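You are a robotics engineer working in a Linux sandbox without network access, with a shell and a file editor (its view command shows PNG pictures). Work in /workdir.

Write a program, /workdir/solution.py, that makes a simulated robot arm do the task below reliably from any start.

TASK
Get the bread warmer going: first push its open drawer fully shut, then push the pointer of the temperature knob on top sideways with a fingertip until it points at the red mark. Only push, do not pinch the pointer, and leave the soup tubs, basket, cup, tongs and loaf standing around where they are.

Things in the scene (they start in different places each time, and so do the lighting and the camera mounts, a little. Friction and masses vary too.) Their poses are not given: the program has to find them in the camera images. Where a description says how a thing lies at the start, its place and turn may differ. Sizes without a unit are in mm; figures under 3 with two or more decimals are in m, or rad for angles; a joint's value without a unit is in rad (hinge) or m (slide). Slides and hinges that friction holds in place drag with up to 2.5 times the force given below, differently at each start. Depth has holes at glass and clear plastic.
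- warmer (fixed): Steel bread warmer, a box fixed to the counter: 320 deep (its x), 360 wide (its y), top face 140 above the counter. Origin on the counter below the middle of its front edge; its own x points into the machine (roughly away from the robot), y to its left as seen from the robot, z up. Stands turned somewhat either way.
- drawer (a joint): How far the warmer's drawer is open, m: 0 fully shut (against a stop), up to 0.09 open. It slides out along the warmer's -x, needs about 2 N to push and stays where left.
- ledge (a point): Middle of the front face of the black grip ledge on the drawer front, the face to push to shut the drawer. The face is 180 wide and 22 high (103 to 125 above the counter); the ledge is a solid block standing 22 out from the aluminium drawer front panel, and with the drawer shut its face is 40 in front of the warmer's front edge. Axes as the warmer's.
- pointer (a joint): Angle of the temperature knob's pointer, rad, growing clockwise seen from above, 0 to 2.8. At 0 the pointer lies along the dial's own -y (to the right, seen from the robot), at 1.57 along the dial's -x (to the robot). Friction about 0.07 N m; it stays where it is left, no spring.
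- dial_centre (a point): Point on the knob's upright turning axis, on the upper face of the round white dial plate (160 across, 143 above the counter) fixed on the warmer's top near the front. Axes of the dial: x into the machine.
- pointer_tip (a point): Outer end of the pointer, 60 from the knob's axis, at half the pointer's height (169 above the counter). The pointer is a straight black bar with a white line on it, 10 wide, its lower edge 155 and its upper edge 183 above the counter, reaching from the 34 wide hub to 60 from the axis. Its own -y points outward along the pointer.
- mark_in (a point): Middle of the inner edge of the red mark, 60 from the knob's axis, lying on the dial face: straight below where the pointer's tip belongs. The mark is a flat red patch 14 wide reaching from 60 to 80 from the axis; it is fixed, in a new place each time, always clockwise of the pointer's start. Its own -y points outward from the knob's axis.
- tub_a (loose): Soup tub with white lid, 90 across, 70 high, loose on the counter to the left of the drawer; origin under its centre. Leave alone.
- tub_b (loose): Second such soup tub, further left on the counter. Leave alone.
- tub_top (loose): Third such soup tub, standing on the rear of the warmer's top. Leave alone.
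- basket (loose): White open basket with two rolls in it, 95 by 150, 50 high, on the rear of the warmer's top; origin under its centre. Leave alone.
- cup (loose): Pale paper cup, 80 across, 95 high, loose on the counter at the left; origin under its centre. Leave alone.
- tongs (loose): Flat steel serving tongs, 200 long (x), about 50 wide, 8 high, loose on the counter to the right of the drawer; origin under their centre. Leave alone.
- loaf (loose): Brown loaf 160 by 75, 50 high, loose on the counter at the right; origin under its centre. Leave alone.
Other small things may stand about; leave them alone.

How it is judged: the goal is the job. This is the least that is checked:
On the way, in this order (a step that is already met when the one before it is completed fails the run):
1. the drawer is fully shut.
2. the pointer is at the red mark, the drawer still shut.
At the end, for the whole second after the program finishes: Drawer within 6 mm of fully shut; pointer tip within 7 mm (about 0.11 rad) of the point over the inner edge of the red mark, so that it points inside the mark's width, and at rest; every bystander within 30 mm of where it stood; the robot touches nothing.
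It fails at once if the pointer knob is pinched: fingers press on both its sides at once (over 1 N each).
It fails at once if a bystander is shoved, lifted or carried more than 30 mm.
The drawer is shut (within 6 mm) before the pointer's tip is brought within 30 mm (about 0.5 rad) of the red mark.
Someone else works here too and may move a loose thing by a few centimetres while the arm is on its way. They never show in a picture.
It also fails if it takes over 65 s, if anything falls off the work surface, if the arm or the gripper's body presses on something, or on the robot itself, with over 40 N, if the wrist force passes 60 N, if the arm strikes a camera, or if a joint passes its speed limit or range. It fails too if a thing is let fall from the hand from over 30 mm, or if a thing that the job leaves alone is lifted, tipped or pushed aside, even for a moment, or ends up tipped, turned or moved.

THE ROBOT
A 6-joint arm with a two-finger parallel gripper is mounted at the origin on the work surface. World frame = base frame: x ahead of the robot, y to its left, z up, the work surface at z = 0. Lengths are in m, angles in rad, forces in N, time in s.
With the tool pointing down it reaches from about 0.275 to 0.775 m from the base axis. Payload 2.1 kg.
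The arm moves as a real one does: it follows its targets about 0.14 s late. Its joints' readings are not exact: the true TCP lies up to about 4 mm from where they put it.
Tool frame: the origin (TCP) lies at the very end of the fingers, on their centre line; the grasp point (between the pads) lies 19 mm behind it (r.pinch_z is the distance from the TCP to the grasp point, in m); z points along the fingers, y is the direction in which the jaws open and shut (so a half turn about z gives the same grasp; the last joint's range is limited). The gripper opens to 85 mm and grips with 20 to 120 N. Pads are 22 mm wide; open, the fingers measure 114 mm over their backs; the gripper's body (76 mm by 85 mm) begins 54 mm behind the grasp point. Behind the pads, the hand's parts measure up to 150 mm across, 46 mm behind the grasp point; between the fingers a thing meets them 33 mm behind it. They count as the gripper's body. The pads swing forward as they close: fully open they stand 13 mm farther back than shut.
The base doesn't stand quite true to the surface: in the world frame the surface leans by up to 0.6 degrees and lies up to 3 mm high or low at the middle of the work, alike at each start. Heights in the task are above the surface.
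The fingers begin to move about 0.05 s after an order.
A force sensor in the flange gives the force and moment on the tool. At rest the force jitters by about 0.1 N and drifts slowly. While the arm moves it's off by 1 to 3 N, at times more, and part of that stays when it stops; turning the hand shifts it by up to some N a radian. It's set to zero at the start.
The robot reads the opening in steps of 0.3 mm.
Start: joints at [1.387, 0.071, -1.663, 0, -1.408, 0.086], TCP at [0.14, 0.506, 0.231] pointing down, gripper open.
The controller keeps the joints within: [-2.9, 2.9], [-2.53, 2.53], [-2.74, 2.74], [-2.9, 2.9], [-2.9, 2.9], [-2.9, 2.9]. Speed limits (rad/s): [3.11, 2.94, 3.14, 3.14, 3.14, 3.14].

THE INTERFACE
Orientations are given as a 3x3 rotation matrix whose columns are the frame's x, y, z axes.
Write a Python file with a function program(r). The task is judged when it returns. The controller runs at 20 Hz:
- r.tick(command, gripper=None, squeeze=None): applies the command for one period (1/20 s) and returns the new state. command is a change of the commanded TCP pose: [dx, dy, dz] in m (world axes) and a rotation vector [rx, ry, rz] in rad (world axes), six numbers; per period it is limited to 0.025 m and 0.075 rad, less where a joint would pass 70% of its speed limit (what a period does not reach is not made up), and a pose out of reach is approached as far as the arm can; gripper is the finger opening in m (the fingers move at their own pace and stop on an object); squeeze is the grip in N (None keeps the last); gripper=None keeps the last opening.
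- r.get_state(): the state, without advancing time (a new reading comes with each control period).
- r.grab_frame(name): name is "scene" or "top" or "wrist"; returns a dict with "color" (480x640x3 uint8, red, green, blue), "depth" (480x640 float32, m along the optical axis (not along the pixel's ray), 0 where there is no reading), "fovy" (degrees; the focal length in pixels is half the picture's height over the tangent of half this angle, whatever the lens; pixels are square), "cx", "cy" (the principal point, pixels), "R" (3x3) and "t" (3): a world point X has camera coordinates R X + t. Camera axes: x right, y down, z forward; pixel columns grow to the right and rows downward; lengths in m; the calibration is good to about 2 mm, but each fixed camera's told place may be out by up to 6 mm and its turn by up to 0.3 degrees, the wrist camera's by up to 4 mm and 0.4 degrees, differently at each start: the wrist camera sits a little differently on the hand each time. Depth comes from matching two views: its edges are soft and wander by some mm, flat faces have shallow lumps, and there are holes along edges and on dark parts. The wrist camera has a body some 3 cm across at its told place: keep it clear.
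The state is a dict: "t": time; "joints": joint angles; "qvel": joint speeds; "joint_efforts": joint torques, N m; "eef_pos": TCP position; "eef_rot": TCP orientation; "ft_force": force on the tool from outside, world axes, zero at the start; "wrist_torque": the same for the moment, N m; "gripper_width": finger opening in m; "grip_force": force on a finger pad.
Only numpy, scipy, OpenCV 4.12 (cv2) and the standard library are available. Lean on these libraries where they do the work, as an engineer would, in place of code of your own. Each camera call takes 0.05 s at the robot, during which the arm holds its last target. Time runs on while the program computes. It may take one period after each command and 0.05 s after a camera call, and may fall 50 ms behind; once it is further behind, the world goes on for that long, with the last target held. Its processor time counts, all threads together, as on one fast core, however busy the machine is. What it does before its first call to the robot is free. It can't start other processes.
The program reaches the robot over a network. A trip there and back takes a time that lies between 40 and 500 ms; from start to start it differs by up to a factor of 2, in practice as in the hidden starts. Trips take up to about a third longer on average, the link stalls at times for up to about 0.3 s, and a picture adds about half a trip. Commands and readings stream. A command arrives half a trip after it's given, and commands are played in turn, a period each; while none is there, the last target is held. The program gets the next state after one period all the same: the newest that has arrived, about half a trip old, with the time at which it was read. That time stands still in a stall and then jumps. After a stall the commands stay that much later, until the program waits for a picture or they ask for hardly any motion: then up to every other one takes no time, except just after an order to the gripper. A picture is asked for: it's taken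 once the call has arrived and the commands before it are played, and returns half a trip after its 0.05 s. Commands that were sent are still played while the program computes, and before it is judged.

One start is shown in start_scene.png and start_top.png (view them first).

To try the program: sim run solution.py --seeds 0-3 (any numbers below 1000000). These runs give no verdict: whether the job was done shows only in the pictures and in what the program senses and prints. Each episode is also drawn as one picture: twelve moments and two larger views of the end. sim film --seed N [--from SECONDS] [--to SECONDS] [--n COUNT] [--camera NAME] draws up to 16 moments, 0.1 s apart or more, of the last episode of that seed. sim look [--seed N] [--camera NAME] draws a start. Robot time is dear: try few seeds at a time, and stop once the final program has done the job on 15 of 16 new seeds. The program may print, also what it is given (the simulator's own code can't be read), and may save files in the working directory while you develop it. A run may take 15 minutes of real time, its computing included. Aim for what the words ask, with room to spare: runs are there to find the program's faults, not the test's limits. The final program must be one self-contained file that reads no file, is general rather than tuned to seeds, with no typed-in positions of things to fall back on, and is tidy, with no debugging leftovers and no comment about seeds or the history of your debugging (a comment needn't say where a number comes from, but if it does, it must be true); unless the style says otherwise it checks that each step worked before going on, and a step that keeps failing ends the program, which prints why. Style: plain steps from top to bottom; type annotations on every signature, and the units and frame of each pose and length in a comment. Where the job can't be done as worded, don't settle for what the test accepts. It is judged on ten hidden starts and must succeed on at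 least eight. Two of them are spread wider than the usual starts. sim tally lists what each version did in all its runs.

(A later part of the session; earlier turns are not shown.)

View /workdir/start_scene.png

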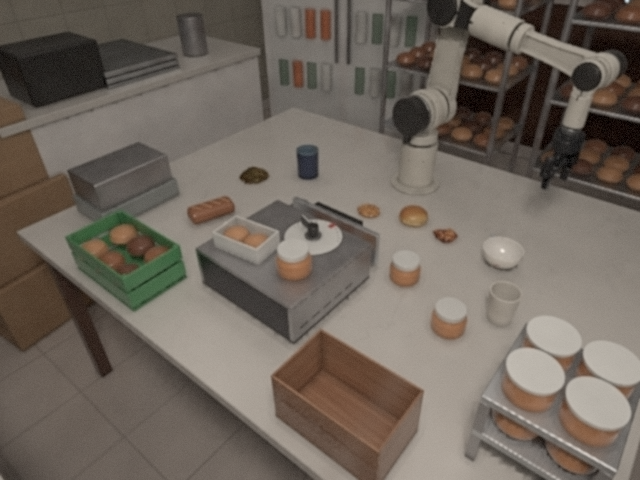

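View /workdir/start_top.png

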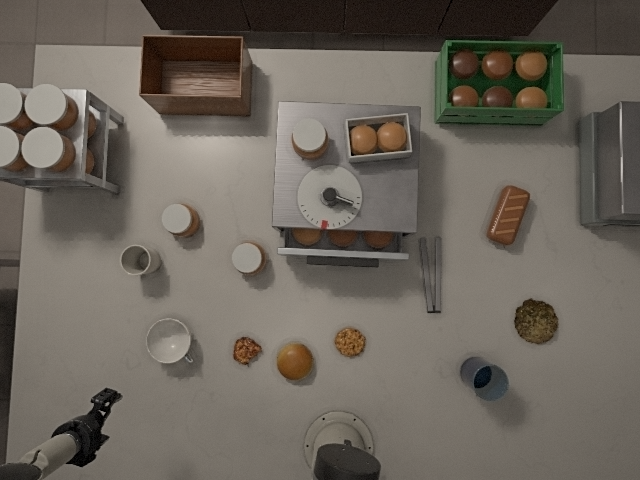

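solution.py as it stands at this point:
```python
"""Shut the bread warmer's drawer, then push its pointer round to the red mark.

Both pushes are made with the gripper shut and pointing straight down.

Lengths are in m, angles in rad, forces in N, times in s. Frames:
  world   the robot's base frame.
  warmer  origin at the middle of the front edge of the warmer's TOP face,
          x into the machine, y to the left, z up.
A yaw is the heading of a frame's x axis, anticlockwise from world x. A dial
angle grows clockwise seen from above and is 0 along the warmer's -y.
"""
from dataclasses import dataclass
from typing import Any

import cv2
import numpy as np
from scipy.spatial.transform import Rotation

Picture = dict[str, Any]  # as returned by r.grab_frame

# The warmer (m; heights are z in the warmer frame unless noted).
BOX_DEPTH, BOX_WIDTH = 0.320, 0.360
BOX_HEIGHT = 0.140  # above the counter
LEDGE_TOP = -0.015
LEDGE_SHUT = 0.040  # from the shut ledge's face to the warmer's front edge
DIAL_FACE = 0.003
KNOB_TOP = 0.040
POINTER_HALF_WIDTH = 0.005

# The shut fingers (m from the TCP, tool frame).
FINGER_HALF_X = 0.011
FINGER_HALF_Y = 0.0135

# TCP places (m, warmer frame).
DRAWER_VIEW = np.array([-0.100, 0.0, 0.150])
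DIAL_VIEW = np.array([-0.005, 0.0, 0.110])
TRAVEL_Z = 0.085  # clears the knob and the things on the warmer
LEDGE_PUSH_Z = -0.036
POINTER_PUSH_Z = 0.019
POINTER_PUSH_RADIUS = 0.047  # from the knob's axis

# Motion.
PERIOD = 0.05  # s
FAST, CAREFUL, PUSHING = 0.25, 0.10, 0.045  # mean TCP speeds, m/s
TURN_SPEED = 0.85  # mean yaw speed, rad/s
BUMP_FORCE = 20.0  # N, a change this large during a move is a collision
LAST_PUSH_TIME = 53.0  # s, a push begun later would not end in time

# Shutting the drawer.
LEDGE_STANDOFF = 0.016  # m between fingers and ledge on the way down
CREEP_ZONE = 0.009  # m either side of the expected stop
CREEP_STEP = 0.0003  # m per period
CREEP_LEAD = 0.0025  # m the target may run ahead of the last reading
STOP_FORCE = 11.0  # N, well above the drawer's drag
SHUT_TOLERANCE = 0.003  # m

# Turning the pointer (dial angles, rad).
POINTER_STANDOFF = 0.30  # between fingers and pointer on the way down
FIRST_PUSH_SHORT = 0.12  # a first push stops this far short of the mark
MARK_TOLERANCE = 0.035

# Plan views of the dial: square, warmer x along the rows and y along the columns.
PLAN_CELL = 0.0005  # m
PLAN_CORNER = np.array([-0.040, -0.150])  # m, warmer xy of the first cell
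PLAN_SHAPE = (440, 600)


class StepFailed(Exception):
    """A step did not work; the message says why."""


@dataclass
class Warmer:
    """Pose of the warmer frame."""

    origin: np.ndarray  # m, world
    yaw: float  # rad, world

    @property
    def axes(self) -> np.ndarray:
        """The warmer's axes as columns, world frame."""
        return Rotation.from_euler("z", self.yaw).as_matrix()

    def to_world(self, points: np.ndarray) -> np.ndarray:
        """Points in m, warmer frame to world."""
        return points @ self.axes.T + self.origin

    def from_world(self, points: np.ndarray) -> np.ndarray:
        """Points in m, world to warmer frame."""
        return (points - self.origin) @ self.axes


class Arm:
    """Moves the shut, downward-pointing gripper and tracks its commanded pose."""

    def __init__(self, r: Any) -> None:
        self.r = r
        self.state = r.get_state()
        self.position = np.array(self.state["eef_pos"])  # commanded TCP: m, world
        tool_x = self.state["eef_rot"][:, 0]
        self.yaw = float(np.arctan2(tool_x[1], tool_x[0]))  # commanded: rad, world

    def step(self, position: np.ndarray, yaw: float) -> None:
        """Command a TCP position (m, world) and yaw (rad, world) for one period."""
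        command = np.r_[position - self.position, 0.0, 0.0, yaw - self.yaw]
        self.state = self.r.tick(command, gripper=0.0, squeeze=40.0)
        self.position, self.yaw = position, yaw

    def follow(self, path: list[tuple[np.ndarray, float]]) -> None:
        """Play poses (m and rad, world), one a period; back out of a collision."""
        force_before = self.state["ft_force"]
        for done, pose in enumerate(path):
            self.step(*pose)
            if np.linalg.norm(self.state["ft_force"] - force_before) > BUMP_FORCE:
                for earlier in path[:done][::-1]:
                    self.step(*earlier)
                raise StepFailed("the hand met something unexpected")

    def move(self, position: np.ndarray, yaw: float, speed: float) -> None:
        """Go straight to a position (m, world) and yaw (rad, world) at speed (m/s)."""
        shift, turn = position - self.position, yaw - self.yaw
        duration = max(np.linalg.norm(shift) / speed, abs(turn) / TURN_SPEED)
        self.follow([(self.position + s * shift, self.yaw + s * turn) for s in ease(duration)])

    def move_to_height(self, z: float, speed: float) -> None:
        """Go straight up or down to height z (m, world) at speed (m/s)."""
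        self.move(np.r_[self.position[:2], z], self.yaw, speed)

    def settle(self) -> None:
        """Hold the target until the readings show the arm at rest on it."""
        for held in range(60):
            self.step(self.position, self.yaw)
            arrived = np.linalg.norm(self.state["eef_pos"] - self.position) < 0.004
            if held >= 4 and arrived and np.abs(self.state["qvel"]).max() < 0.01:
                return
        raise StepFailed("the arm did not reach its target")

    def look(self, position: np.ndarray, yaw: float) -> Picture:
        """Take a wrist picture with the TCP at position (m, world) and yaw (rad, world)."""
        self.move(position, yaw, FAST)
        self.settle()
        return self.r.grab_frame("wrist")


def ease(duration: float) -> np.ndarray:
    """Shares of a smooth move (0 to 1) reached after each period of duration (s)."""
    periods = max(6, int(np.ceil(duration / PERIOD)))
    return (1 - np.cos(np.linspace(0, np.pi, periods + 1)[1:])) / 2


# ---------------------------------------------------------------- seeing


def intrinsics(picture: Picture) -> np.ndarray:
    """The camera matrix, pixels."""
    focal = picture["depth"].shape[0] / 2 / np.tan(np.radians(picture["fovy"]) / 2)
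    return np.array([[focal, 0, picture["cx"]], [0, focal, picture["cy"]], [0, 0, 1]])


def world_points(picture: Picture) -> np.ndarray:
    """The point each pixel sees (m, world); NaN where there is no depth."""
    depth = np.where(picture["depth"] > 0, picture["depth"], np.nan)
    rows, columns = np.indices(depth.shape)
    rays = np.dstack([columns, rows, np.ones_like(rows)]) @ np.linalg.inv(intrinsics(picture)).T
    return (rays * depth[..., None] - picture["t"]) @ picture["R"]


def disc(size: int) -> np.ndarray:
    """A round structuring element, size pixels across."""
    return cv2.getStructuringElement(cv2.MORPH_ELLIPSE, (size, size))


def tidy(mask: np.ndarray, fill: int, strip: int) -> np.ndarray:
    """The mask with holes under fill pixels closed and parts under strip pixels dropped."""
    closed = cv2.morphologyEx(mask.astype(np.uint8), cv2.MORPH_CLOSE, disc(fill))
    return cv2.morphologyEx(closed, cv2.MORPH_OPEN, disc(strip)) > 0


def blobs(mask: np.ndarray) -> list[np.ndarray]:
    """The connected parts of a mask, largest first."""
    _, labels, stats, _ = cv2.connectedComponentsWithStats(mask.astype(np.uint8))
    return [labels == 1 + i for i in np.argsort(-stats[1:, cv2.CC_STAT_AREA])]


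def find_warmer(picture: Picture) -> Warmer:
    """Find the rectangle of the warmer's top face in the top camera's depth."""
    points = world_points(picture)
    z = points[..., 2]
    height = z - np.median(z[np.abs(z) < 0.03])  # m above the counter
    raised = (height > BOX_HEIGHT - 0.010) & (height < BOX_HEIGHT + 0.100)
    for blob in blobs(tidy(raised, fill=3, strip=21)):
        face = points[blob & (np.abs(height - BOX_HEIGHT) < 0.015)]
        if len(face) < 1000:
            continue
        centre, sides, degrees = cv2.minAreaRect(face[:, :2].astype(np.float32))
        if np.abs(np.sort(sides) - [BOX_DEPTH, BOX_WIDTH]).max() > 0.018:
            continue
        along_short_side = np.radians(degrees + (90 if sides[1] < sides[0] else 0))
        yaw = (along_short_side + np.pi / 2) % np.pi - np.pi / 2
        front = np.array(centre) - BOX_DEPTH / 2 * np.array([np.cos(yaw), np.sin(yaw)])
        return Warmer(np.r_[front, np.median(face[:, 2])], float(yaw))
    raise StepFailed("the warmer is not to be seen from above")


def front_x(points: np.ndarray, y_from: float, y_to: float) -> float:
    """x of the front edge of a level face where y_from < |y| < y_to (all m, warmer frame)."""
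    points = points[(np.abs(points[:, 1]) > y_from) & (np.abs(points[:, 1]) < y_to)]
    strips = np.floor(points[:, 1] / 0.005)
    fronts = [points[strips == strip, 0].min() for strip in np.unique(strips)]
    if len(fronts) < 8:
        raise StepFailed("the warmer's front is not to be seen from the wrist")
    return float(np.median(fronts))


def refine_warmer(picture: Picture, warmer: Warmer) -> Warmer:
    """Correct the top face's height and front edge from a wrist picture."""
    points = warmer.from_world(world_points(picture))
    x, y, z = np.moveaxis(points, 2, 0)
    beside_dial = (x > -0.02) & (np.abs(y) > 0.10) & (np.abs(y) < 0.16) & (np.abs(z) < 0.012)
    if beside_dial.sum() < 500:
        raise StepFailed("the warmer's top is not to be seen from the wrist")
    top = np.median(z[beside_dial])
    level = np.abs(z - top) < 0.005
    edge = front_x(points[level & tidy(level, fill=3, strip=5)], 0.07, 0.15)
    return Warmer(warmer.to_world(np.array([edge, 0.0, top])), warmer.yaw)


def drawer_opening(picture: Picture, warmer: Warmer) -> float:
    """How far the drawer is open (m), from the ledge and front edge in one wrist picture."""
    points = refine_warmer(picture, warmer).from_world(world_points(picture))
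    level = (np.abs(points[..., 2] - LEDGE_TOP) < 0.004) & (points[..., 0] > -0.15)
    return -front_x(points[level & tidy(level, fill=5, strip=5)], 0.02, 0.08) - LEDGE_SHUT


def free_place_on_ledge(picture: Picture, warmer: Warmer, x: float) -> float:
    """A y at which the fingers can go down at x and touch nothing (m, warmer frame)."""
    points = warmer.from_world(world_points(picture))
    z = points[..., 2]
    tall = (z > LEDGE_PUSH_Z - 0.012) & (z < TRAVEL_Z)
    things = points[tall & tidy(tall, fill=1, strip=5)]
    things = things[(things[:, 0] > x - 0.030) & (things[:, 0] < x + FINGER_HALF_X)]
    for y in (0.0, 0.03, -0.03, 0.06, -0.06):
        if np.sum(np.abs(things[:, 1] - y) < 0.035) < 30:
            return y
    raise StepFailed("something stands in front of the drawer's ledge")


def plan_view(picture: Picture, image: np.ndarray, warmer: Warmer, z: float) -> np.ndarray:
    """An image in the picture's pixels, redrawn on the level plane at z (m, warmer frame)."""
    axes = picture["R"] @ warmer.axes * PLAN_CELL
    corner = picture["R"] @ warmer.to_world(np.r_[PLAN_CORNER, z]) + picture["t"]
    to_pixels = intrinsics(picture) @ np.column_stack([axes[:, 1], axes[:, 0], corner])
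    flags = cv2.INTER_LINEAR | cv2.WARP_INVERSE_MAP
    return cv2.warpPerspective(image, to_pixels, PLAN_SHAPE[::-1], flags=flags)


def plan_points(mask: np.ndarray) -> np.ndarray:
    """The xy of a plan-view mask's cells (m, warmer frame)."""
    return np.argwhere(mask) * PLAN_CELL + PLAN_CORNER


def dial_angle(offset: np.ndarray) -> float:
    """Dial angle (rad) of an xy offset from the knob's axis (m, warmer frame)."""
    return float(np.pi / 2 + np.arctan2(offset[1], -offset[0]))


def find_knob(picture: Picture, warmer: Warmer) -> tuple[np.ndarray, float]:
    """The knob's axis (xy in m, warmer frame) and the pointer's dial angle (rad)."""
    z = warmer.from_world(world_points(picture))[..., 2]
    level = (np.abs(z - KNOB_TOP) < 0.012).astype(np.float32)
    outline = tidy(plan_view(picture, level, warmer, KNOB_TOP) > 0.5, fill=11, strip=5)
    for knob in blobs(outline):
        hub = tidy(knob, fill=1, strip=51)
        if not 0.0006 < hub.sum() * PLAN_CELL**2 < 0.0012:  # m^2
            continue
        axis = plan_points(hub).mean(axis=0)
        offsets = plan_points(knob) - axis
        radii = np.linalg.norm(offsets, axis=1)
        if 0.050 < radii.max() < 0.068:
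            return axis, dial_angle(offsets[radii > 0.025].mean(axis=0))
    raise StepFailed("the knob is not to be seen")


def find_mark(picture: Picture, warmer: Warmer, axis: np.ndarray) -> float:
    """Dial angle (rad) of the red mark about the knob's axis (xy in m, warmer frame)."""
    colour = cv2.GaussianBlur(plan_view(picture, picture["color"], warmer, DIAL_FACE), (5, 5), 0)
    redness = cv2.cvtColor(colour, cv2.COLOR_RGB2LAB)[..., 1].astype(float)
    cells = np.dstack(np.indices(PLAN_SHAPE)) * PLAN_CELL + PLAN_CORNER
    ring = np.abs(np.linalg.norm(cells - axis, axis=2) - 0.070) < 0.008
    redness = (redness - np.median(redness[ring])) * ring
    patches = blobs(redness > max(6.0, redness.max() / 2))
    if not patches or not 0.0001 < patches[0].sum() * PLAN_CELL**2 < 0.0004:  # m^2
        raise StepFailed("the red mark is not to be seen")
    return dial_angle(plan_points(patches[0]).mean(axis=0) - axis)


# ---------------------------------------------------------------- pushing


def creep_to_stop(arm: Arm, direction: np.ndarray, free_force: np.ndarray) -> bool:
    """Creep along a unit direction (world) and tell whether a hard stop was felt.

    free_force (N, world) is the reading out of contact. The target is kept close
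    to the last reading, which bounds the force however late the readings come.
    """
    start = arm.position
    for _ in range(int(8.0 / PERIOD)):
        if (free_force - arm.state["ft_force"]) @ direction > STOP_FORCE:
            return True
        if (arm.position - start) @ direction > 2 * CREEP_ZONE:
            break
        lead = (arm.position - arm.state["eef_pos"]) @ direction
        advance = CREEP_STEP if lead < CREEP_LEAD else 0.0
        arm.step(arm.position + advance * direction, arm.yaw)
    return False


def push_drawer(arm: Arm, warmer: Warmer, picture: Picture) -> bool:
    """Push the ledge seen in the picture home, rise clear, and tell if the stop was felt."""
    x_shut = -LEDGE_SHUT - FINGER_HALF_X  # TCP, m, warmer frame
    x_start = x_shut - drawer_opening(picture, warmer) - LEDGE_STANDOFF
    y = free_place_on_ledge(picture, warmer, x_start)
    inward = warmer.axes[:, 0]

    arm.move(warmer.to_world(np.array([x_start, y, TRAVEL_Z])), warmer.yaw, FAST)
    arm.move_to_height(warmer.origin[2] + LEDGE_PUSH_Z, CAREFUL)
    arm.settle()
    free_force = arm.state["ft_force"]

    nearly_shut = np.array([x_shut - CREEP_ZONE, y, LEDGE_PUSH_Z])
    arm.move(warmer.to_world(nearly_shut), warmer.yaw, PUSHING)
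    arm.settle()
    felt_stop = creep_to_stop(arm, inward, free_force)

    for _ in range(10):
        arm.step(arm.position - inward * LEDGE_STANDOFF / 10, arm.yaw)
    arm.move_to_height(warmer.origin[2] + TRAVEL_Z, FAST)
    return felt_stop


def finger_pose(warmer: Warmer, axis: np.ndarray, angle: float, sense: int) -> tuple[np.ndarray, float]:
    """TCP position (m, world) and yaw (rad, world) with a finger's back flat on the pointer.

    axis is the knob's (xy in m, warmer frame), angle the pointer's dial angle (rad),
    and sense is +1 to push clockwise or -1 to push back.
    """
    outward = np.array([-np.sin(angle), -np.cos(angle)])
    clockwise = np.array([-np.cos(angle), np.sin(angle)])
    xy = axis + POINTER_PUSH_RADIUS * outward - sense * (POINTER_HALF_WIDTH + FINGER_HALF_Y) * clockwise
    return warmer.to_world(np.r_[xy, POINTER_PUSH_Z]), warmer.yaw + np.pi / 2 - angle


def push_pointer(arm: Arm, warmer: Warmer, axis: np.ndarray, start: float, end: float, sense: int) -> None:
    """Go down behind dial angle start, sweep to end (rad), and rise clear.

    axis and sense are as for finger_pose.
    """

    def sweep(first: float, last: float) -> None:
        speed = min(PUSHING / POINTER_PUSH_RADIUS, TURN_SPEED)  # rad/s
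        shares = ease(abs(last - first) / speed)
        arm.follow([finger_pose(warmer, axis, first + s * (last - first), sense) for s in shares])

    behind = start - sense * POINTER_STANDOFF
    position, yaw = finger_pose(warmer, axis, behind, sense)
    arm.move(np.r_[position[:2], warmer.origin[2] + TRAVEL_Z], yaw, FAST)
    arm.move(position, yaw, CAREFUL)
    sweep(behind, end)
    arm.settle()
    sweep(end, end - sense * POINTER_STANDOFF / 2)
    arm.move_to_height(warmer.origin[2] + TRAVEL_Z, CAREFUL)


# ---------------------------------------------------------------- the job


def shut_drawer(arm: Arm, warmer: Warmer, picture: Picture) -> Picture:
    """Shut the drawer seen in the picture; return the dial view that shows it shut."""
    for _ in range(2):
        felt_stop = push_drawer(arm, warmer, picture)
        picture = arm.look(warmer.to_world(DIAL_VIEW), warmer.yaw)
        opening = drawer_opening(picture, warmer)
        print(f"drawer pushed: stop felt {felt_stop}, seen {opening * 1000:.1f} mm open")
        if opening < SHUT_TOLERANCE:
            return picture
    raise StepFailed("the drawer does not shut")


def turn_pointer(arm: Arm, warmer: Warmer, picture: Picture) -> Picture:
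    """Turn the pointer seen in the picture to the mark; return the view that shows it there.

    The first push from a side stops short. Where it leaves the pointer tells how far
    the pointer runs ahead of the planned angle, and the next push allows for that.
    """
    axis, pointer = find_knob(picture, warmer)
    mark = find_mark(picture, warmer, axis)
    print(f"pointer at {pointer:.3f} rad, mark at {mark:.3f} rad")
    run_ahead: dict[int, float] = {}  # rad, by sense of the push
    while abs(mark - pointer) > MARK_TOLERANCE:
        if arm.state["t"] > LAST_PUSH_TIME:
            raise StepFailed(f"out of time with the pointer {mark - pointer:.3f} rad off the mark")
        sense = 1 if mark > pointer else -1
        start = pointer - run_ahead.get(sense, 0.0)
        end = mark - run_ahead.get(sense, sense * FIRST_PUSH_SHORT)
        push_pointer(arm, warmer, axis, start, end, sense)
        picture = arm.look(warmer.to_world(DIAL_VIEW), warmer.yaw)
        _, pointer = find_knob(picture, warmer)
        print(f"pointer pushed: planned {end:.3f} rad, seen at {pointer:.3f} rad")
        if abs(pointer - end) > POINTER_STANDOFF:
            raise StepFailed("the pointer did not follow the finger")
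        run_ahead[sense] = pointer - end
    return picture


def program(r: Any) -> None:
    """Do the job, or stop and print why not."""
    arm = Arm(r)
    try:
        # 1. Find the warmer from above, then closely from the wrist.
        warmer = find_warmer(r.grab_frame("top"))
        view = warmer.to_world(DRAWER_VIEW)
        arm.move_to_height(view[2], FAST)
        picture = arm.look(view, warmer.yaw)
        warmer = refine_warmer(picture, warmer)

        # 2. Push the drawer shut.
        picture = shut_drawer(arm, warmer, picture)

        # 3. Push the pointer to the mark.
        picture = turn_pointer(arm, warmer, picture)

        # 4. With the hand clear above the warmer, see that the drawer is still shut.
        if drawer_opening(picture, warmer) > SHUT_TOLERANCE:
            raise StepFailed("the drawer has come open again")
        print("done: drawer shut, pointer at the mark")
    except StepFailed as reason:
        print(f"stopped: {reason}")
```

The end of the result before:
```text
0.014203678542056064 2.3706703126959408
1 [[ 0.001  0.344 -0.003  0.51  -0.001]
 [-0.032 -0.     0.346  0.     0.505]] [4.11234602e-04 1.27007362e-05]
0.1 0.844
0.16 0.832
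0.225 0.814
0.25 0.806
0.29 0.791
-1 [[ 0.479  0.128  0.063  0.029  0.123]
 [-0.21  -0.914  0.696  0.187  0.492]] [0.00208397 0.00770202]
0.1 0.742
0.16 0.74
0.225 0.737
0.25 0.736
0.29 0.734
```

```bash
cd /workdir; python3 - <<'E'
s=open('solution.py').read()
s=s.replace("FAST, CAREFUL, PUSHING = 0.25, 0.10, 0.045  # mean TCP speeds, m/s","FAST, CAREFUL, PUSHING = 0.18, 0.08, 0.025  # mean TCP speeds, m/s")
s=s.replace("periods = max(6,","periods = max(10,")
s=s.replace("SHUT_TOLERANCE = 0.003","SHUT_TOLERANCE = 0.002")
s=s.replace("""        speed = min(PUSHING / POINTER_PUSH_RADIUS, TURN_SPEED)  # rad/s
        shares = ease(abs(last - first) / speed)
""","""        shares = ease(abs(last - first) * POINTER_PUSH_RADIUS / PUSHING)
""")
s=s.replace("LAST_PUSH_TIME = 53.0  # s, a push begun later would not end in time","LAST_PUSH_TIME = 53.0  # s, a push begun later might not end in time")
s=s.replace("""def finger_pose(warmer: Warmer, axis: np.ndarray, angle: float, sense: int) -> tuple[np.ndarray, float]:""","""def finger_pose(warmer: Warmer, axis: np.ndarray, angle: float, sense: int) -> Pose:""")
s=s.replace("path: list[tuple[np.ndarray, float]]","path: list[Pose]")
s=s.replace("Picture = dict[str, Any]  # as returned by r.grab_frame\n","Picture = dict[str, Any]  # as returned by r.grab_frame\nPose = tuple[np.ndarray, float]  # TCP position (m, world) and yaw (rad, world)\n")
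s=s.replace("""    xy = axis + POINTER_PUSH_RADIUS * outward - sense * (POINTER_HALF_WIDTH + FINGER_HALF_Y) * clockwise
""","""    beside = POINTER_HALF_WIDTH + FINGER_HALF_Y
    xy = axis + POINTER_PUSH_RADIUS * outward - sense * beside * clockwise
""")
s=s.replace("def push_pointer(arm: Arm, warmer: Warmer, axis: np.ndarray, start: float, end: float, sense: int) -> None:","def push_pointer(\n    arm: Arm, warmer: Warmer, axis: np.ndarray, start: float, end: float, sense: int\n) -> None:")
s=s.replace("# Plan views of the dial: square, warmer x along the rows and y along the columns.","# Plan views of the dial: the row grows with warmer x, the column with warmer y.")
s=s.replace("PLAN_SHAPE = (440, 600)","PLAN_SHAPE = (440, 600)  # rows, columns")
s=s.replace("    x_shut = -LEDGE_SHUT - FINGER_HALF_X  # TCP, m, warmer frame\n","    # The x and y below are places of the TCP: m, warmer frame.\n    x_shut = -LEDGE_SHUT - FINGER_HALF_X\n")
s=s.replace("""        view = warmer.to_world(DRAWER_VIEW)
""","""        view = warmer.to_world(DRAWER_VIEW)  # TCP: m, world
""")
open('solution.py','w').write(s)
E
cat solution.py wrap.txt > dev.py; sim run dev.py --seeds 10-15
```

```text
seed 10: ran (29.7 s, 0.72 s of it while the program computed)
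  peaks (forces smoothed over 0.04 s; joint_speed as a share of its limit): {'wrist_N': 18.5, 'joint_speed': 0.45}
  printed:
    drawer pushed: stop felt True, seen -1.4 mm open
    pointer at 0.366 rad, mark at 1.868 rad
    pointer pushed: planned 1.748 rad, seen at 1.814 rad
    pointer pushed: planned 1.801 rad, seen at 1.883 rad
    done: drawer shut, pointer at the mark
    data/r1799218672510757431.pkl
seed 11: ran (28.42 s, 0.72 s of it while the program computed)
  peaks (forces smoothed over 0.04 s; joint_speed as a share of its limit): {'wrist_N': 17.92, 'joint_speed': 0.43}
  printed:
    drawer pushed: stop felt True, seen -0.9 mm open
    pointer at 0.583 rad, mark at 1.882 rad
    pointer pushed: planned 1.762 rad, seen at 1.713 rad
    pointer pushed: planned 1.932 rad, seen at 1.869 rad
    done: drawer shut, pointer at the mark
    data/r1799218669560817819.pkl
seed 12: ran (28.34 s, 0.73 s of it while the program computed)
  peaks (forces smoothed over 0.04 s; joint_speed as a share of its limit): {'wrist_N': 15.52, 'joint_speed': 0.44}
  printed:
    drawer pushed: stop felt True, seen -1.8 mm open
    pointer at 0.251 rad, mark at 1.829 rad
    pointer pushed: planned 1.709 rad, seen at 1.754 rad
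    pointer pushed: planned 1.785 rad, seen at 1.827 rad
    done: drawer shut, pointer at the mark
    data/r1799218670752643385.pkl
seed 13: ran (28.79 s, 0.63 s of it while the program computed)
  peaks (forces smoothed over 0.04 s; joint_speed as a share of its limit): {'wrist_N': 19.44, 'joint_speed': 0.42}
  printed:
    drawer pushed: stop felt True, seen -2.1 mm open
    pointer at 0.265 rad, mark at 1.610 rad
    pointer pushed: planned 1.490 rad, seen at 1.437 rad
    pointer pushed: planned 1.663 rad, seen at 1.601 rad
    done: drawer shut, pointer at the mark
    data/r1799218670269813922.pkl
seed 14: ran (30.29 s, 0.49 s of it while the program computed)
  peaks (forces smoothed over 0.04 s; joint_speed as a share of its limit): {'wrist_N': 16.32, 'joint_speed': 0.4}
  printed:
    drawer pushed: stop felt True, seen -1.6 mm open
    pointer at 0.446 rad, mark at 2.192 rad
    pointer pushed: planned 2.072 rad, seen at 2.041 rad
    pointer pushed: planned 2.223 rad, seen at 2.192 rad
    done: drawer shut, pointer at the mark
    data/r1799218719253845471.pkl
seed 15: ran (22.96 s, 0.57 s of it while the program computed)
  peaks (forces smoothed over 0.04 s; joint_speed as a share of its limit): {'wrist_N': 21.67, 'joint_speed': 0.46}
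  printed:
    drawer pushed: stop felt True, seen -0.9 mm open
    pointer at 0.473 rad, mark at 1.480 rad
    pointer pushed: planned 1.360 rad, seen at 1.482 rad
    done: drawer shut, pointer at the mark
    data/r1799218707926809116.pkl
seed 10 drawn, picture: /workdir/pics/film_15_10.png
seed 11 drawn, picture: /workdir/pics/film_15_11.png
seed 12 drawn, picture: /workdir/pics/film_15_12.png
seed 13 drawn, picture: /workdir/pics/film_15_13.png
seed 14 drawn, picture: /workdir/pics/film_15_14.png
seed 15 drawn, picture: /workdir/pics/film_15_15.png
6 run
```

```bash
cd /workdir; cat > b.py <<'E'
from solution import *
import pickle,glob
np.set_printoptions(precision=1,suppress=True,linewidth=200)
ims=[];tops=[]
for fn in sorted(glob.glob('data/r*.pkl'))[2:]:
    L,F=pickle.load(open(fn,'rb')); w=refine_warmer(F[1],find_warmer(F[0]))
    M=w.from_world(L[:,7:10])*1000; f=L[:,10:13]@w.axes
    low=np.where(M[:,2]<-30)[0]; f0=f[low[8]]; n=np.linalg.norm(f[low]-f0,axis=1)
    knob=np.where((M[:,2]<25)&(M[:,0]>0))[0]
    C=w.from_world(L[:,1:4]+[0.13986,0.50582,0.23086])*1000
    print('stop x',M[low,0].max().round(1),'lead',(C[low,0].max()-M[low,0].max()).round(1),'tap',n[M[low,0]<-62].max().round(1),'stop',n.max().round(1),'knob',np.linalg.norm(f[knob]-f[knob[0]],axis=1).max().round(1),'q6',L[:,-1].min().round(2),L[:,-1].max().round(2))
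    a=plan_view(F[2],F[2]['color'],w,DIAL_FACE); b=plan_view(F[-2],F[-2]['color'],w,KNOB_TOP); ax,p=find_knob(F[-2],w)
    g=cv2.cvtColor(b,cv2.COLOR_RGB2GRAY); m=find_mark(F[2],w,ax)
    px=lambda q:tuple(((q-PLAN_CORNER)/PLAN_CELL)[::-1].round().astype(int).tolist())
    for im in(a,b): cv2.line(im,px(ax),px(ax+.085*np.array([-np.sin(m),-np.cos(m)])),(0,255,0),1)
    ims.append(np.vstack([a[::-1,::-1][80:400,110:430],b[::-1,::-1][80:400,110:430]]))
    tops.append(cv2.addWeighted(F[0]['color'],.5,F[-1]['color'],.5,0))
cv2.imwrite('o.png',np.vstack([np.hstack(ims),np.hstack(tops[:3]),np.hstack(tops[3:6])])[...,::-1])
E
python3 b.py
```

View /workdir/o.png

```text
stop x -48.5 lead 2.3 tap 5.2 stop 18.4 knob 4.3 q6 -0.73 1.04
stop x -52.4 lead 2.0 tap 7.8 stop 19.3 knob 3.3 q6 -1.51 0.25
stop x -52.8 lead 2.1 tap 4.6 stop 16.5 knob 4.6 q6 -1.46 0.45
stop x -49.4 lead 2.0 tap 7.0 stop 19.1 knob 7.1 q6 -1.22 0.62
stop x -51.4 lead 2.2 tap 6.4 stop 22.4 knob 6.7 q6 -1.15 0.55
stop x -49.7 lead 2.3 tap 3.9 stop 16.6 knob 4.0 q6 -1.98 0.13
```

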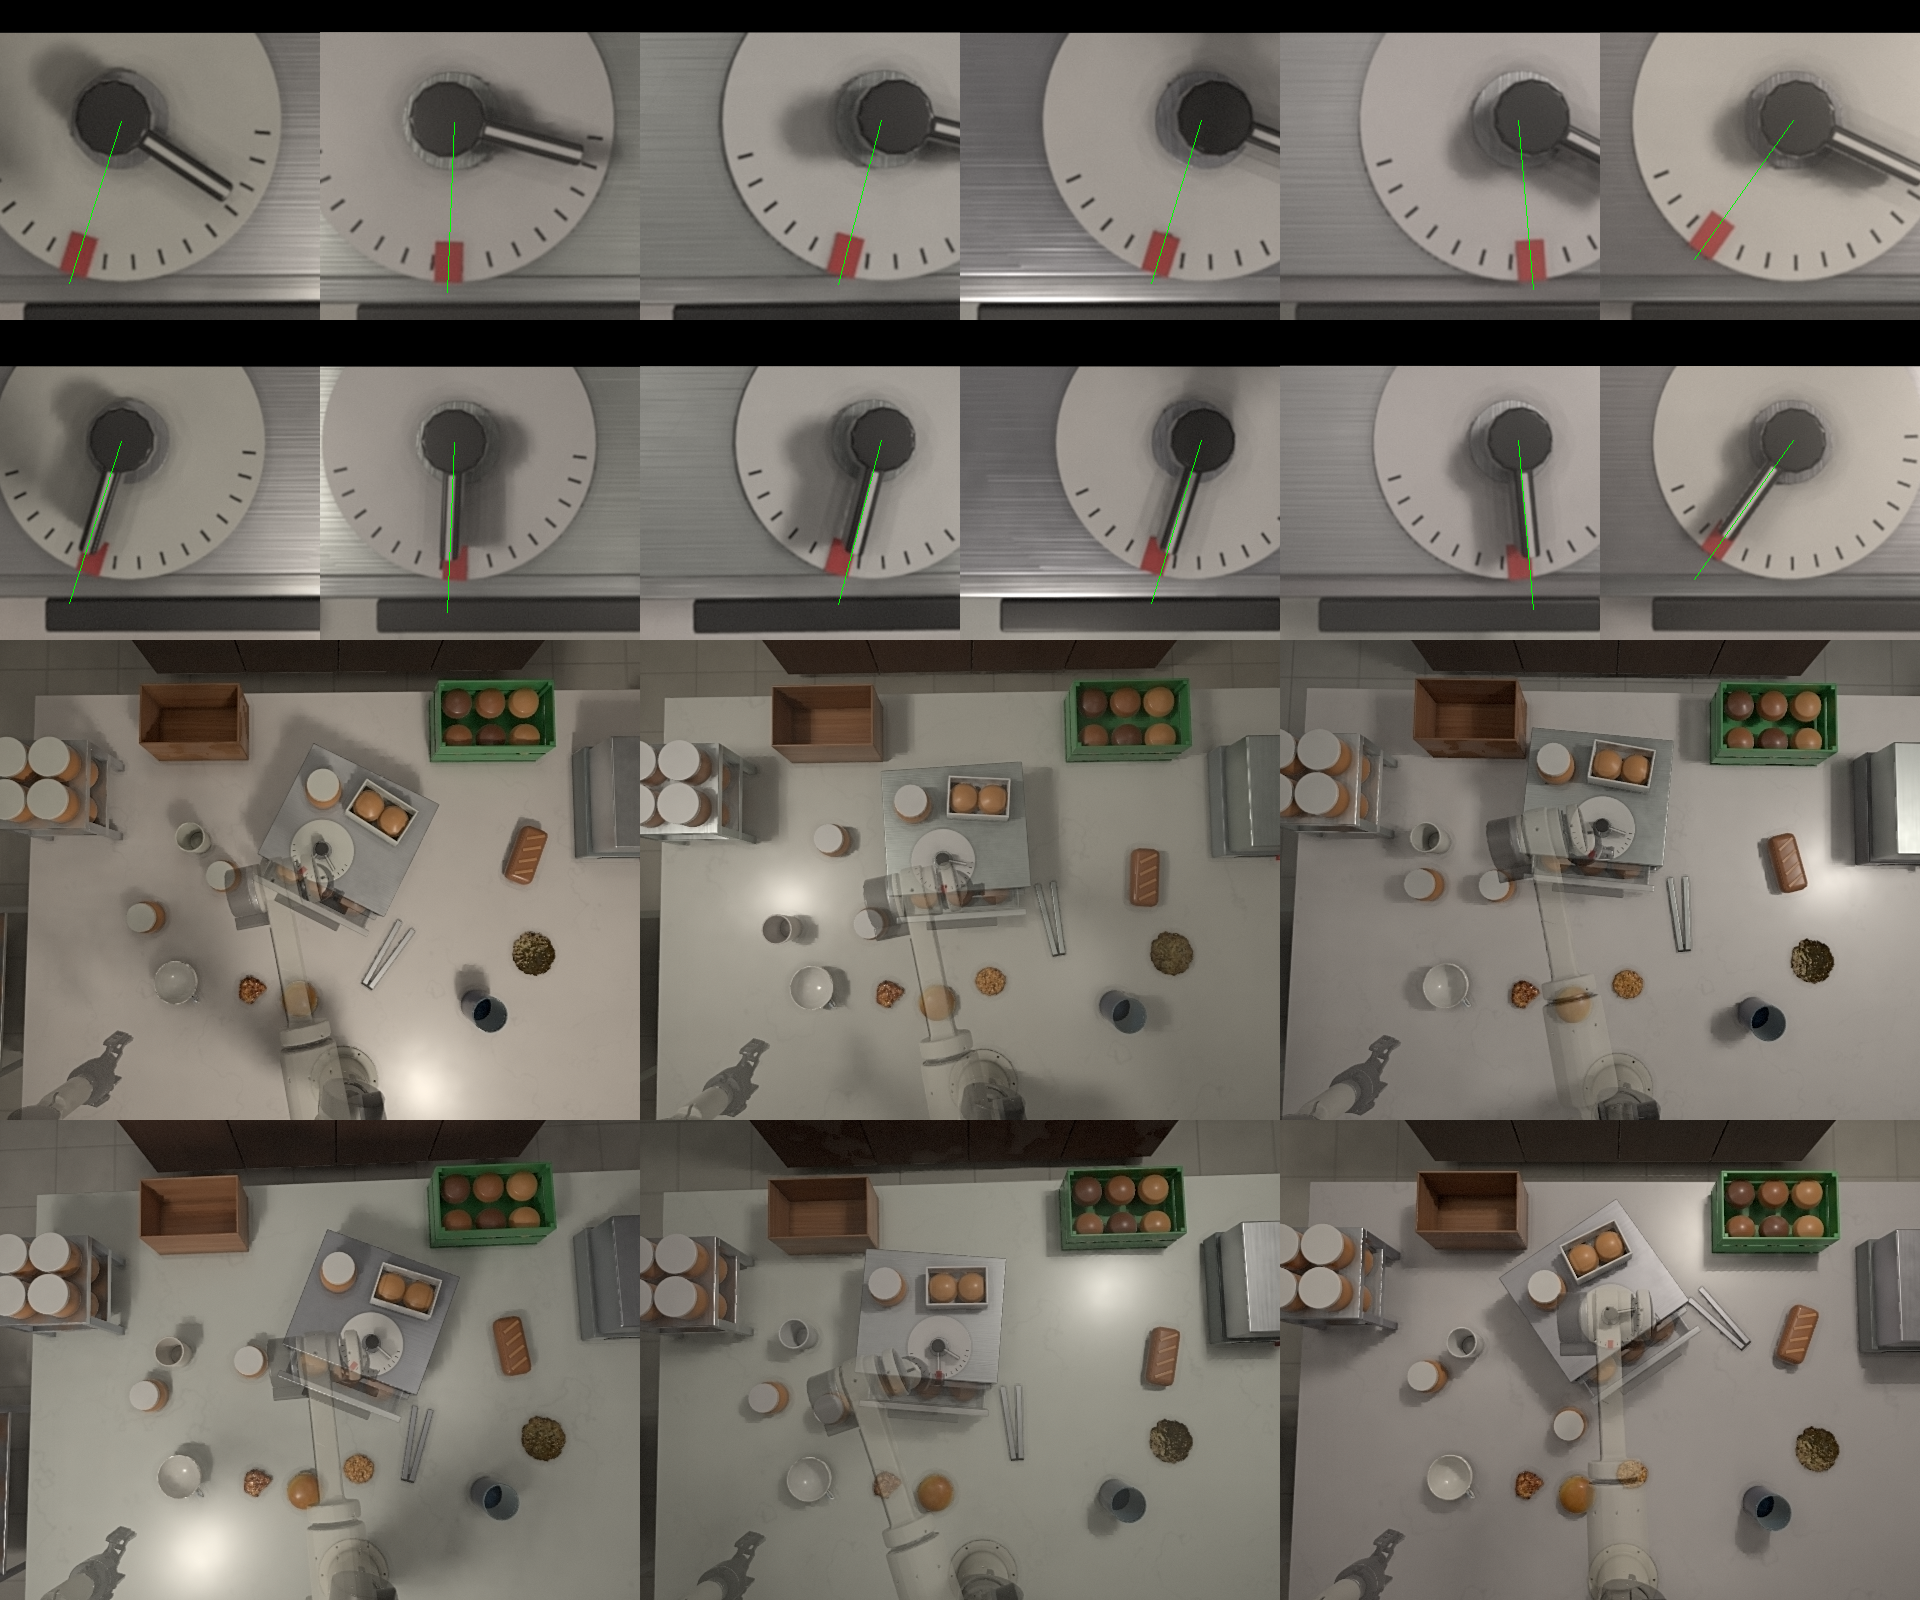

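```bash
cd /workdir; python3 - <<'E'
s=open('solution.py').read()
s=s.replace("""LEDGE_STANDOFF / 10, arm.yaw)
""","""LEDGE_STANDOFF / 10, arm.yaw)
    arm.settle()
""")
s=s.replace("""    return warmer.to_world(np.r_[xy, POINTER_PUSH_Z]), warmer.yaw + np.pi / 2 - angle
""","""    position = warmer.to_world(np.r_[xy, POINTER_PUSH_Z])
    bearing = np.arctan2(position[1], position[0])
    yaw = np.clip(warmer.yaw + np.pi / 2 - angle, bearing - MAX_TWIST, bearing + MAX_TWIST)
    return position, float(yaw)
""")
s=s.replace("""BUMP_FORCE =""","""MAX_TWIST = 2.6  # rad between yaw and the arm's bearing, keeps the last joint in range
BUMP_FORCE =""",1)
open('solution.py','w').write(s)
E
sim run solution.py --seeds 100-107 | grep -v drawn
```

```text
seed 100: ran (29.54 s, 0.65 s of it while the program computed)
  peaks (forces smoothed over 0.04 s; joint_speed as a share of its limit): {'wrist_N': 16.05, 'joint_speed': 0.42}
  printed:
    drawer pushed: stop felt True, seen -1.5 mm open
    pointer at 0.382 rad, mark at 1.917 rad
    pointer pushed: planned 1.797 rad, seen at 1.793 rad
    pointer pushed: planned 1.920 rad, seen at 1.911 rad
    done: drawer shut, pointer at the mark
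seed 101: ran (27.92 s, 0.51 s of it while the program computed)
  peaks (forces smoothed over 0.04 s; joint_speed as a share of its limit): {'wrist_N': 26.16, 'joint_speed': 0.43}
  printed:
    drawer pushed: stop felt True, seen -1.3 mm open
    pointer at 0.415 rad, mark at 1.662 rad
    pointer pushed: planned 1.542 rad, seen at 1.532 rad
    pointer pushed: planned 1.672 rad, seen at 1.651 rad
    done: drawer shut, pointer at the mark
seed 102: ran (28.21 s, 0.49 s of it while the program computed)
  peaks (forces smoothed over 0.04 s; joint_speed as a share of its limit): {'wrist_N': 15.92, 'joint_speed': 0.42}
  printed:
    drawer pushed: stop felt True, seen -1.1 mm open
    pointer at 0.548 rad, mark at 1.934 rad
    pointer pushed: planned 1.814 rad, seen at 1.853 rad
    pointer pushed: planned 1.895 rad, seen at 1.925 rad
    done: drawer shut, pointer at the mark
seed 103: ran (29.79 s, 0.32 s of it while the program computed)
  peaks (forces smoothed over 0.04 s; joint_speed as a share of its limit): {'wrist_N': 19.19, 'joint_speed': 0.47}
  printed:
    drawer pushed: stop felt True, seen -1.5 mm open
    pointer at 0.345 rad, mark at 1.515 rad
    pointer pushed: planned 1.395 rad, seen at 1.395 rad
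    pointer pushed: planned 1.515 rad, seen at 1.512 rad
    done: drawer shut, pointer at the mark
seed 104: ran (28.97 s, 1.15 s of it while the program computed)
  peaks (forces smoothed over 0.04 s; joint_speed as a share of its limit): {'wrist_N': 15.64, 'joint_speed': 0.44}
  printed:
    drawer pushed: stop felt True, seen -2.1 mm open
    pointer at 0.572 rad, mark at 1.785 rad
    pointer pushed: planned 1.665 rad, seen at 1.675 rad
    pointer pushed: planned 1.774 rad, seen at 1.780 rad
    done: drawer shut, pointer at the mark
seed 105: ran (28.79 s, 0.97 s of it while the program computed)
  peaks (forces smoothed over 0.04 s; joint_speed as a share of its limit): {'wrist_N': 17.0, 'joint_speed': 0.46}
  printed:
    drawer pushed: stop felt True, seen -1.7 mm open
    pointer at 0.183 rad, mark at 1.515 rad
    pointer pushed: planned 1.395 rad, seen at 1.359 rad
    pointer pushed: planned 1.550 rad, seen at 1.517 rad
    done: drawer shut, pointer at the mark
seed 106: ran (29.29 s, 0.57 s of it while the program computed)
  peaks (forces smoothed over 0.04 s; joint_speed as a share of its limit): {'wrist_N': 16.93, 'joint_speed': 0.43}
  printed:
    drawer pushed: stop felt True, seen -1.6 mm open
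    pointer at 0.759 rad, mark at 2.291 rad
    pointer pushed: planned 2.171 rad, seen at 2.199 rad
    pointer pushed: planned 2.263 rad, seen at 2.278 rad
    done: drawer shut, pointer at the mark
seed 107: ran (29.79 s, 0.81 s of it while the program computed)
  peaks (forces smoothed over 0.04 s; joint_speed as a share of its limit): {'wrist_N': 18.61, 'joint_speed': 0.43}
  printed:
    drawer pushed: stop felt True, seen -1.5 mm open
    pointer at 0.011 rad, mark at 1.961 rad
    pointer pushed: planned 1.841 rad, seen at 1.865 rad
    pointer pushed: planned 1.938 rad, seen at 1.958 rad
    done: drawer shut, pointer at the mark
8 run
```

```bash
cd /workdir; sim run solution.py --seeds 108-115 | grep -v drawn; sim tally; python3 - <<'E'
import cv2,glob,numpy as np
T=[]
for s in range(100,116):
    im=cv2.imread(glob.glob(f'pics/film_*_{s}.png')[0])
    a=im[0:225,0:300]; b=im[450:675,900:1200]
    d=cv2.addWeighted(a,.5,b,.5,0)[50:215,20:290]
    T.append(np.vstack([cv2.resize(im[675:1000,60:540],(480,325))[:280],cv2.resize(d,(480,200*1+93))[:220]]))
cv2.imwrite('o.png',np.vstack([np.hstack(T[i:i+4]) for i in range(0,16,4)]))
E
```

View /workdir/o.png

```text
seed 108: ran (29.34 s, 0.71 s of it while the program computed)
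  peaks (forces smoothed over 0.04 s; joint_speed as a share of its limit): {'wrist_N': 19.11, 'joint_speed': 0.43}
  printed:
    drawer pushed: stop felt True, seen -1.0 mm open
    pointer at 0.248 rad, mark at 1.629 rad
    pointer pushed: planned 1.509 rad, seen at 1.554 rad
    pointer pushed: planned 1.585 rad, seen at 1.620 rad
    done: drawer shut, pointer at the mark
seed 109: ran (28.38 s, 1.61 s of it while the program computed)
  peaks (forces smoothed over 0.04 s; joint_speed as a share of its limit): {'wrist_N': 24.09, 'joint_speed': 0.45}
  printed:
    drawer pushed: stop felt True, seen -0.7 mm open
    pointer at 0.499 rad, mark at 1.772 rad
    pointer pushed: planned 1.652 rad, seen at 1.597 rad
    pointer pushed: planned 1.828 rad, seen at 1.767 rad
    done: drawer shut, pointer at the mark
seed 110: ran (31.57 s, 0.44 s of it while the program computed)
  peaks (forces smoothed over 0.04 s; joint_speed as a share of its limit): {'wrist_N': 18.94, 'joint_speed': 0.41}
  printed:
    drawer pushed: stop felt True, seen -1.3 mm open
    pointer at 0.094 rad, mark at 1.997 rad
    pointer pushed: planned 1.877 rad, seen at 1.853 rad
    pointer pushed: planned 2.021 rad, seen at 1.989 rad
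    done: drawer shut, pointer at the mark
seed 111: ran (30.65 s, 0.98 s of it while the program computed)
  peaks (forces smoothed over 0.04 s; joint_speed as a share of its limit): {'wrist_N': 19.22, 'joint_speed': 0.46}
  printed:
    drawer pushed: stop felt True, seen -1.6 mm open
    pointer at 0.030 rad, mark at 1.453 rad
    pointer pushed: planned 1.333 rad, seen at 1.359 rad
    pointer pushed: planned 1.427 rad, seen at 1.449 rad
    done: drawer shut, pointer at the mark
seed 112: ran (28.14 s, 1.52 s of it while the program computed)
  peaks (forces smoothed over 0.04 s; joint_speed as a share of its limit): {'wrist_N': 15.61, 'joint_speed': 0.43}
  printed:
    drawer pushed: stop felt True, seen -1.8 mm open
    pointer at 0.734 rad, mark at 1.523 rad
    pointer pushed: planned 1.403 rad, seen at 1.367 rad
    pointer pushed: planned 1.558 rad, seen at 1.537 rad
    done: drawer shut, pointer at the mark
seed 113: ran (29.26 s, 1.4 s of it while the program computed)
  peaks (forces smoothed over 0.04 s; joint_speed as a share of its limit): {'wrist_N': 17.66, 'joint_speed': 0.42}
  printed:
    drawer pushed: stop felt True, seen -2.0 mm open
    pointer at 0.353 rad, mark at 1.774 rad
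    pointer pushed: planned 1.654 rad, seen at 1.621 rad
    pointer pushed: planned 1.807 rad, seen at 1.779 rad
    done: drawer shut, pointer at the mark
seed 114: ran (31.09 s, 1.43 s of it while the program computed)
  peaks (forces smoothed over 0.04 s; joint_speed as a share of its limit): {'wrist_N': 19.39, 'joint_speed': 0.41}
  printed:
    drawer pushed: stop felt True, seen -2.0 mm open
    pointer at 0.430 rad, mark at 2.296 rad
    pointer pushed: planned 2.176 rad, seen at 2.163 rad
    pointer pushed: planned 2.309 rad, seen at 2.284 rad
    done: drawer shut, pointer at the mark
seed 115: ran (29.99 s, 1.91 s of it while the program computed)
  peaks (forces smoothed over 0.04 s; joint_speed as a share of its limit): {'wrist_N': 19.23, 'joint_speed': 0.42}
  printed:
    drawer pushed: stop felt True, seen -2.0 mm open
    pointer at 0.404 rad, mark at 2.138 rad
    pointer pushed: planned 2.018 rad, seen at 2.069 rad
    pointer pushed: planned 2.087 rad, seen at 2.135 rad
    done: drawer shut, pointer at the mark
8 run
version 1, cap.py: 4 runs, on seeds 0-3; peak wrist force 0 N, highest fall 0 mm, largest shift of a thing to be left alone 0 mm
version 2, cap2.py: 3 runs, on seeds 4-6; peak wrist force 1 N, highest fall 0 mm, largest shift of a thing to be left alone 0 mm
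version 3, dev.py: 2 runs, on seeds 0-1; peak wrist force 16 N, highest fall 0 mm, largest shift of a thing to be left alone 0 mm
version 4, dev.py: 6 runs, on seeds 10-15; peak wrist force 22 N, highest fall 0 mm, largest shift of a thing to be left alone 0 mm
version 5, solution.py as it stands: 16 runs, on seeds 100-115; peak wrist force 26 N, highest fall 0 mm, largest shift of a thing to be left alone 0 mm
```

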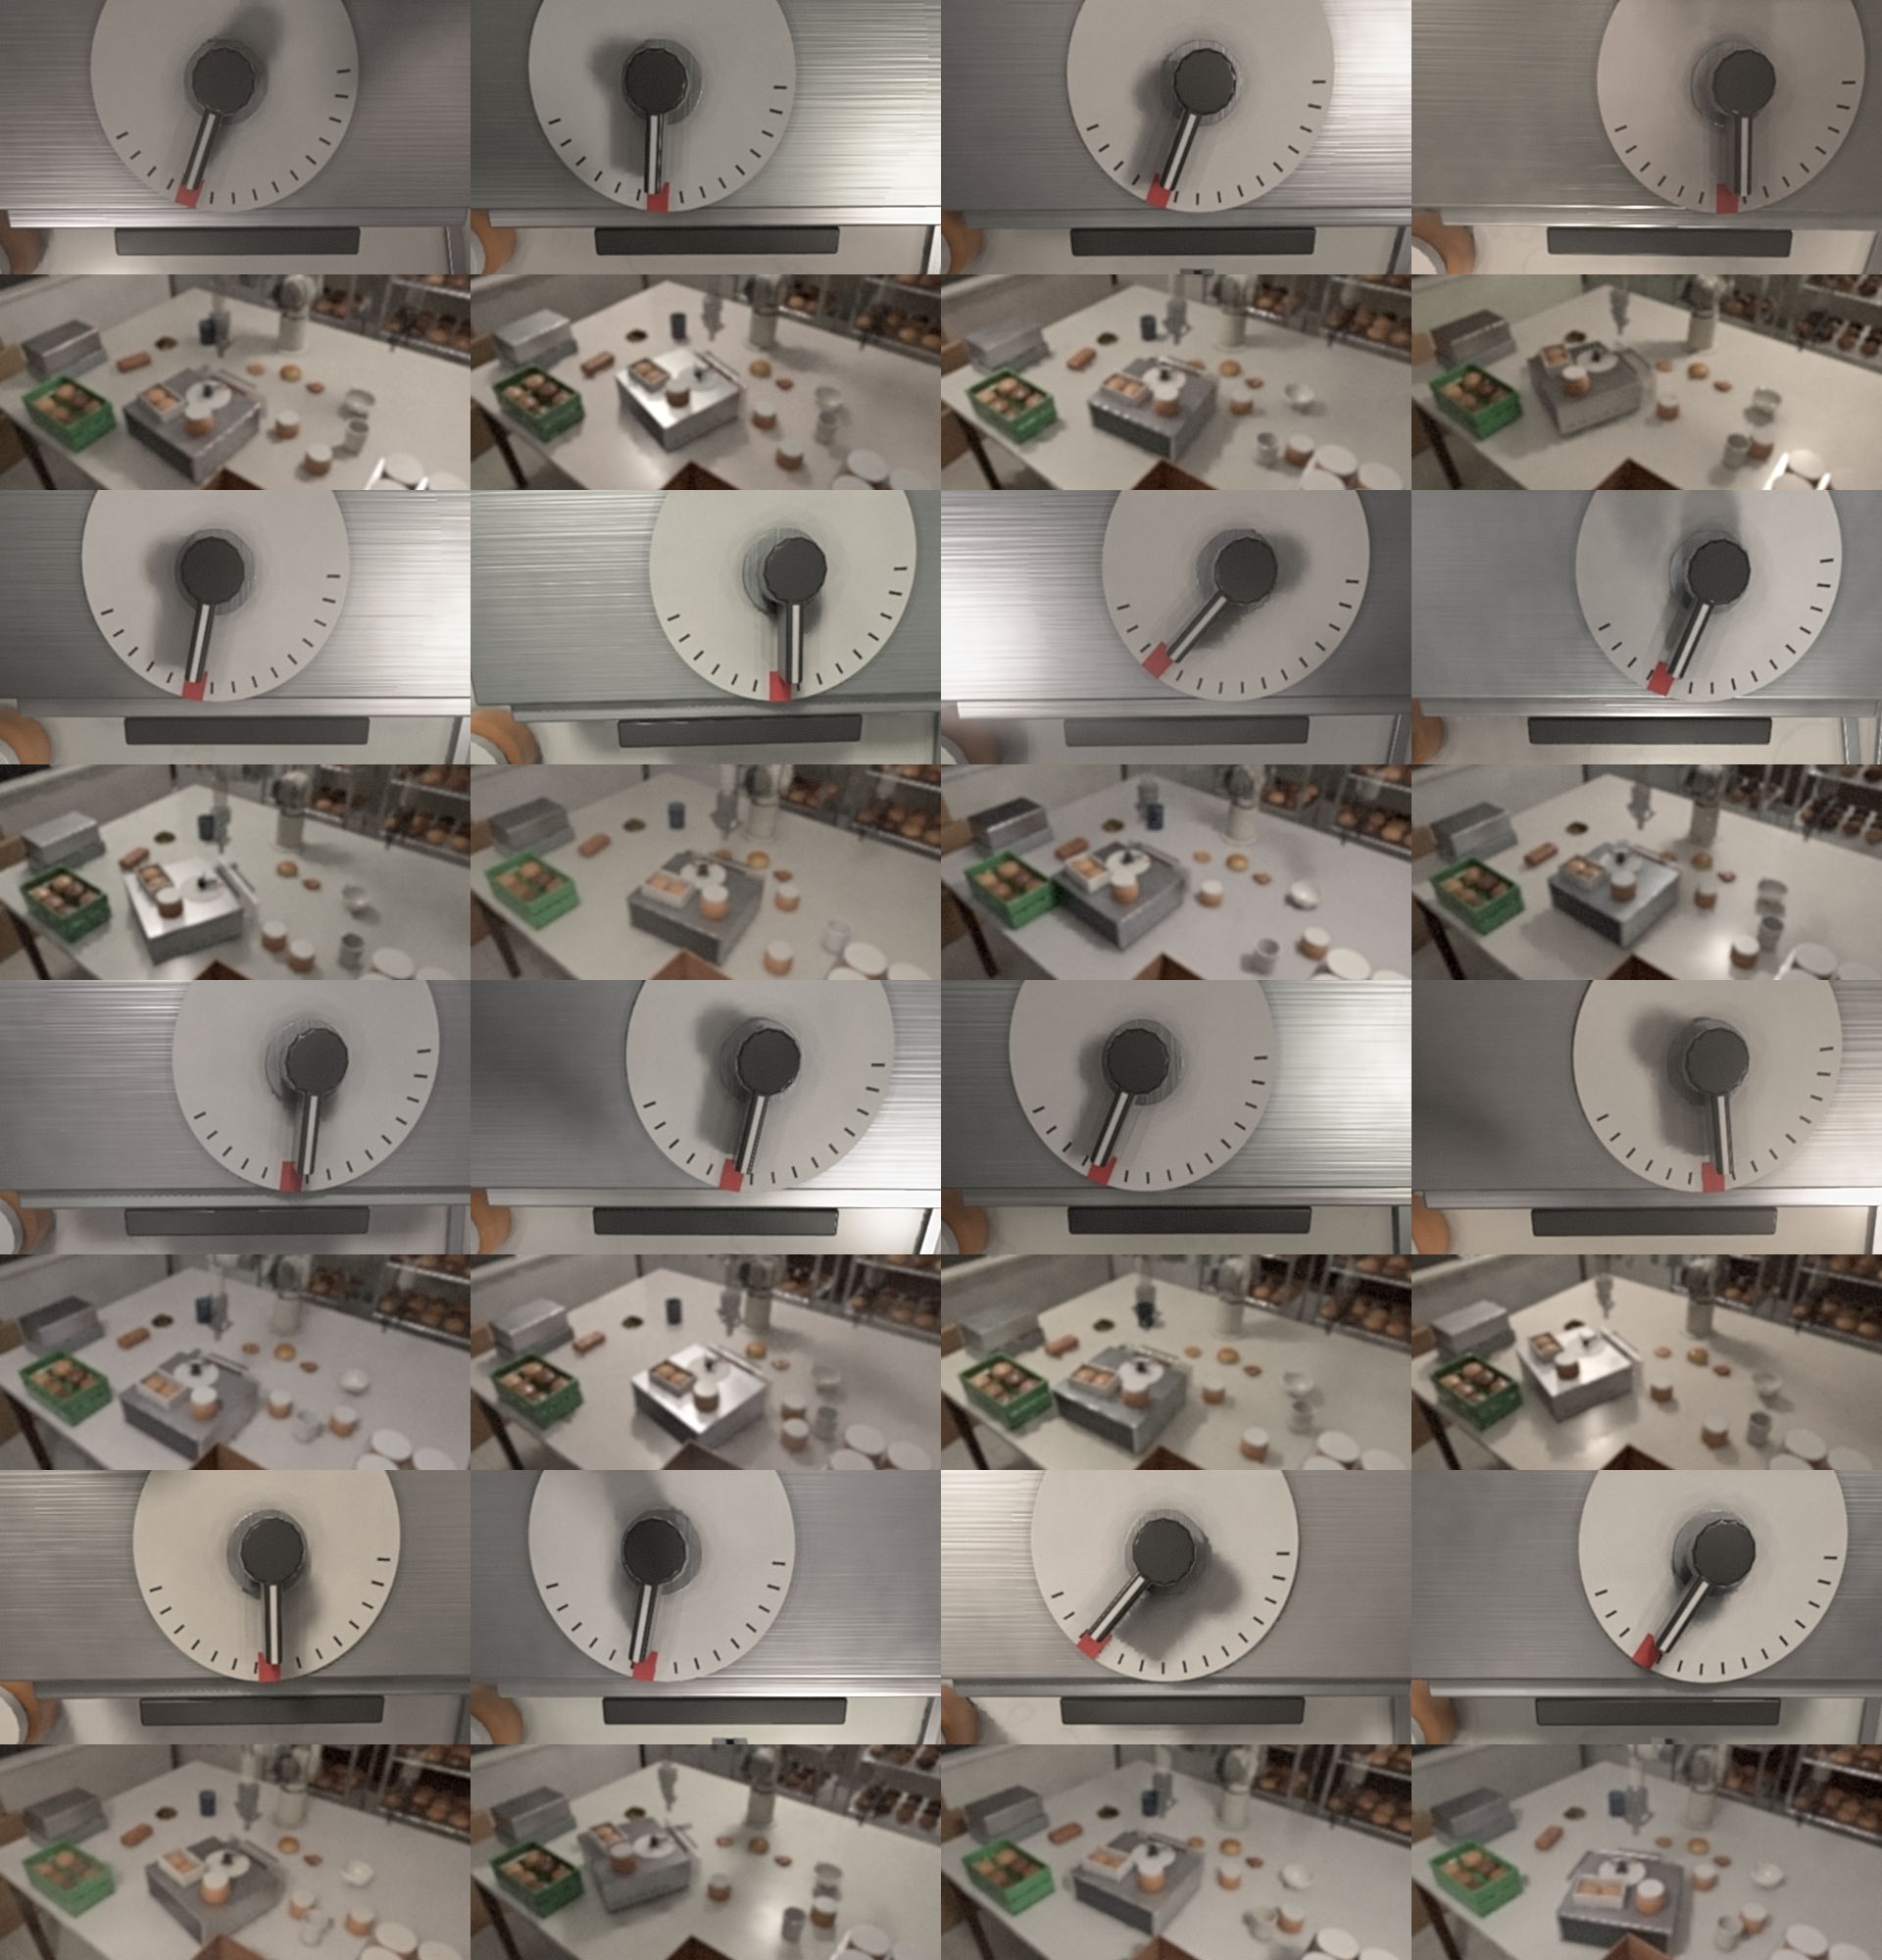

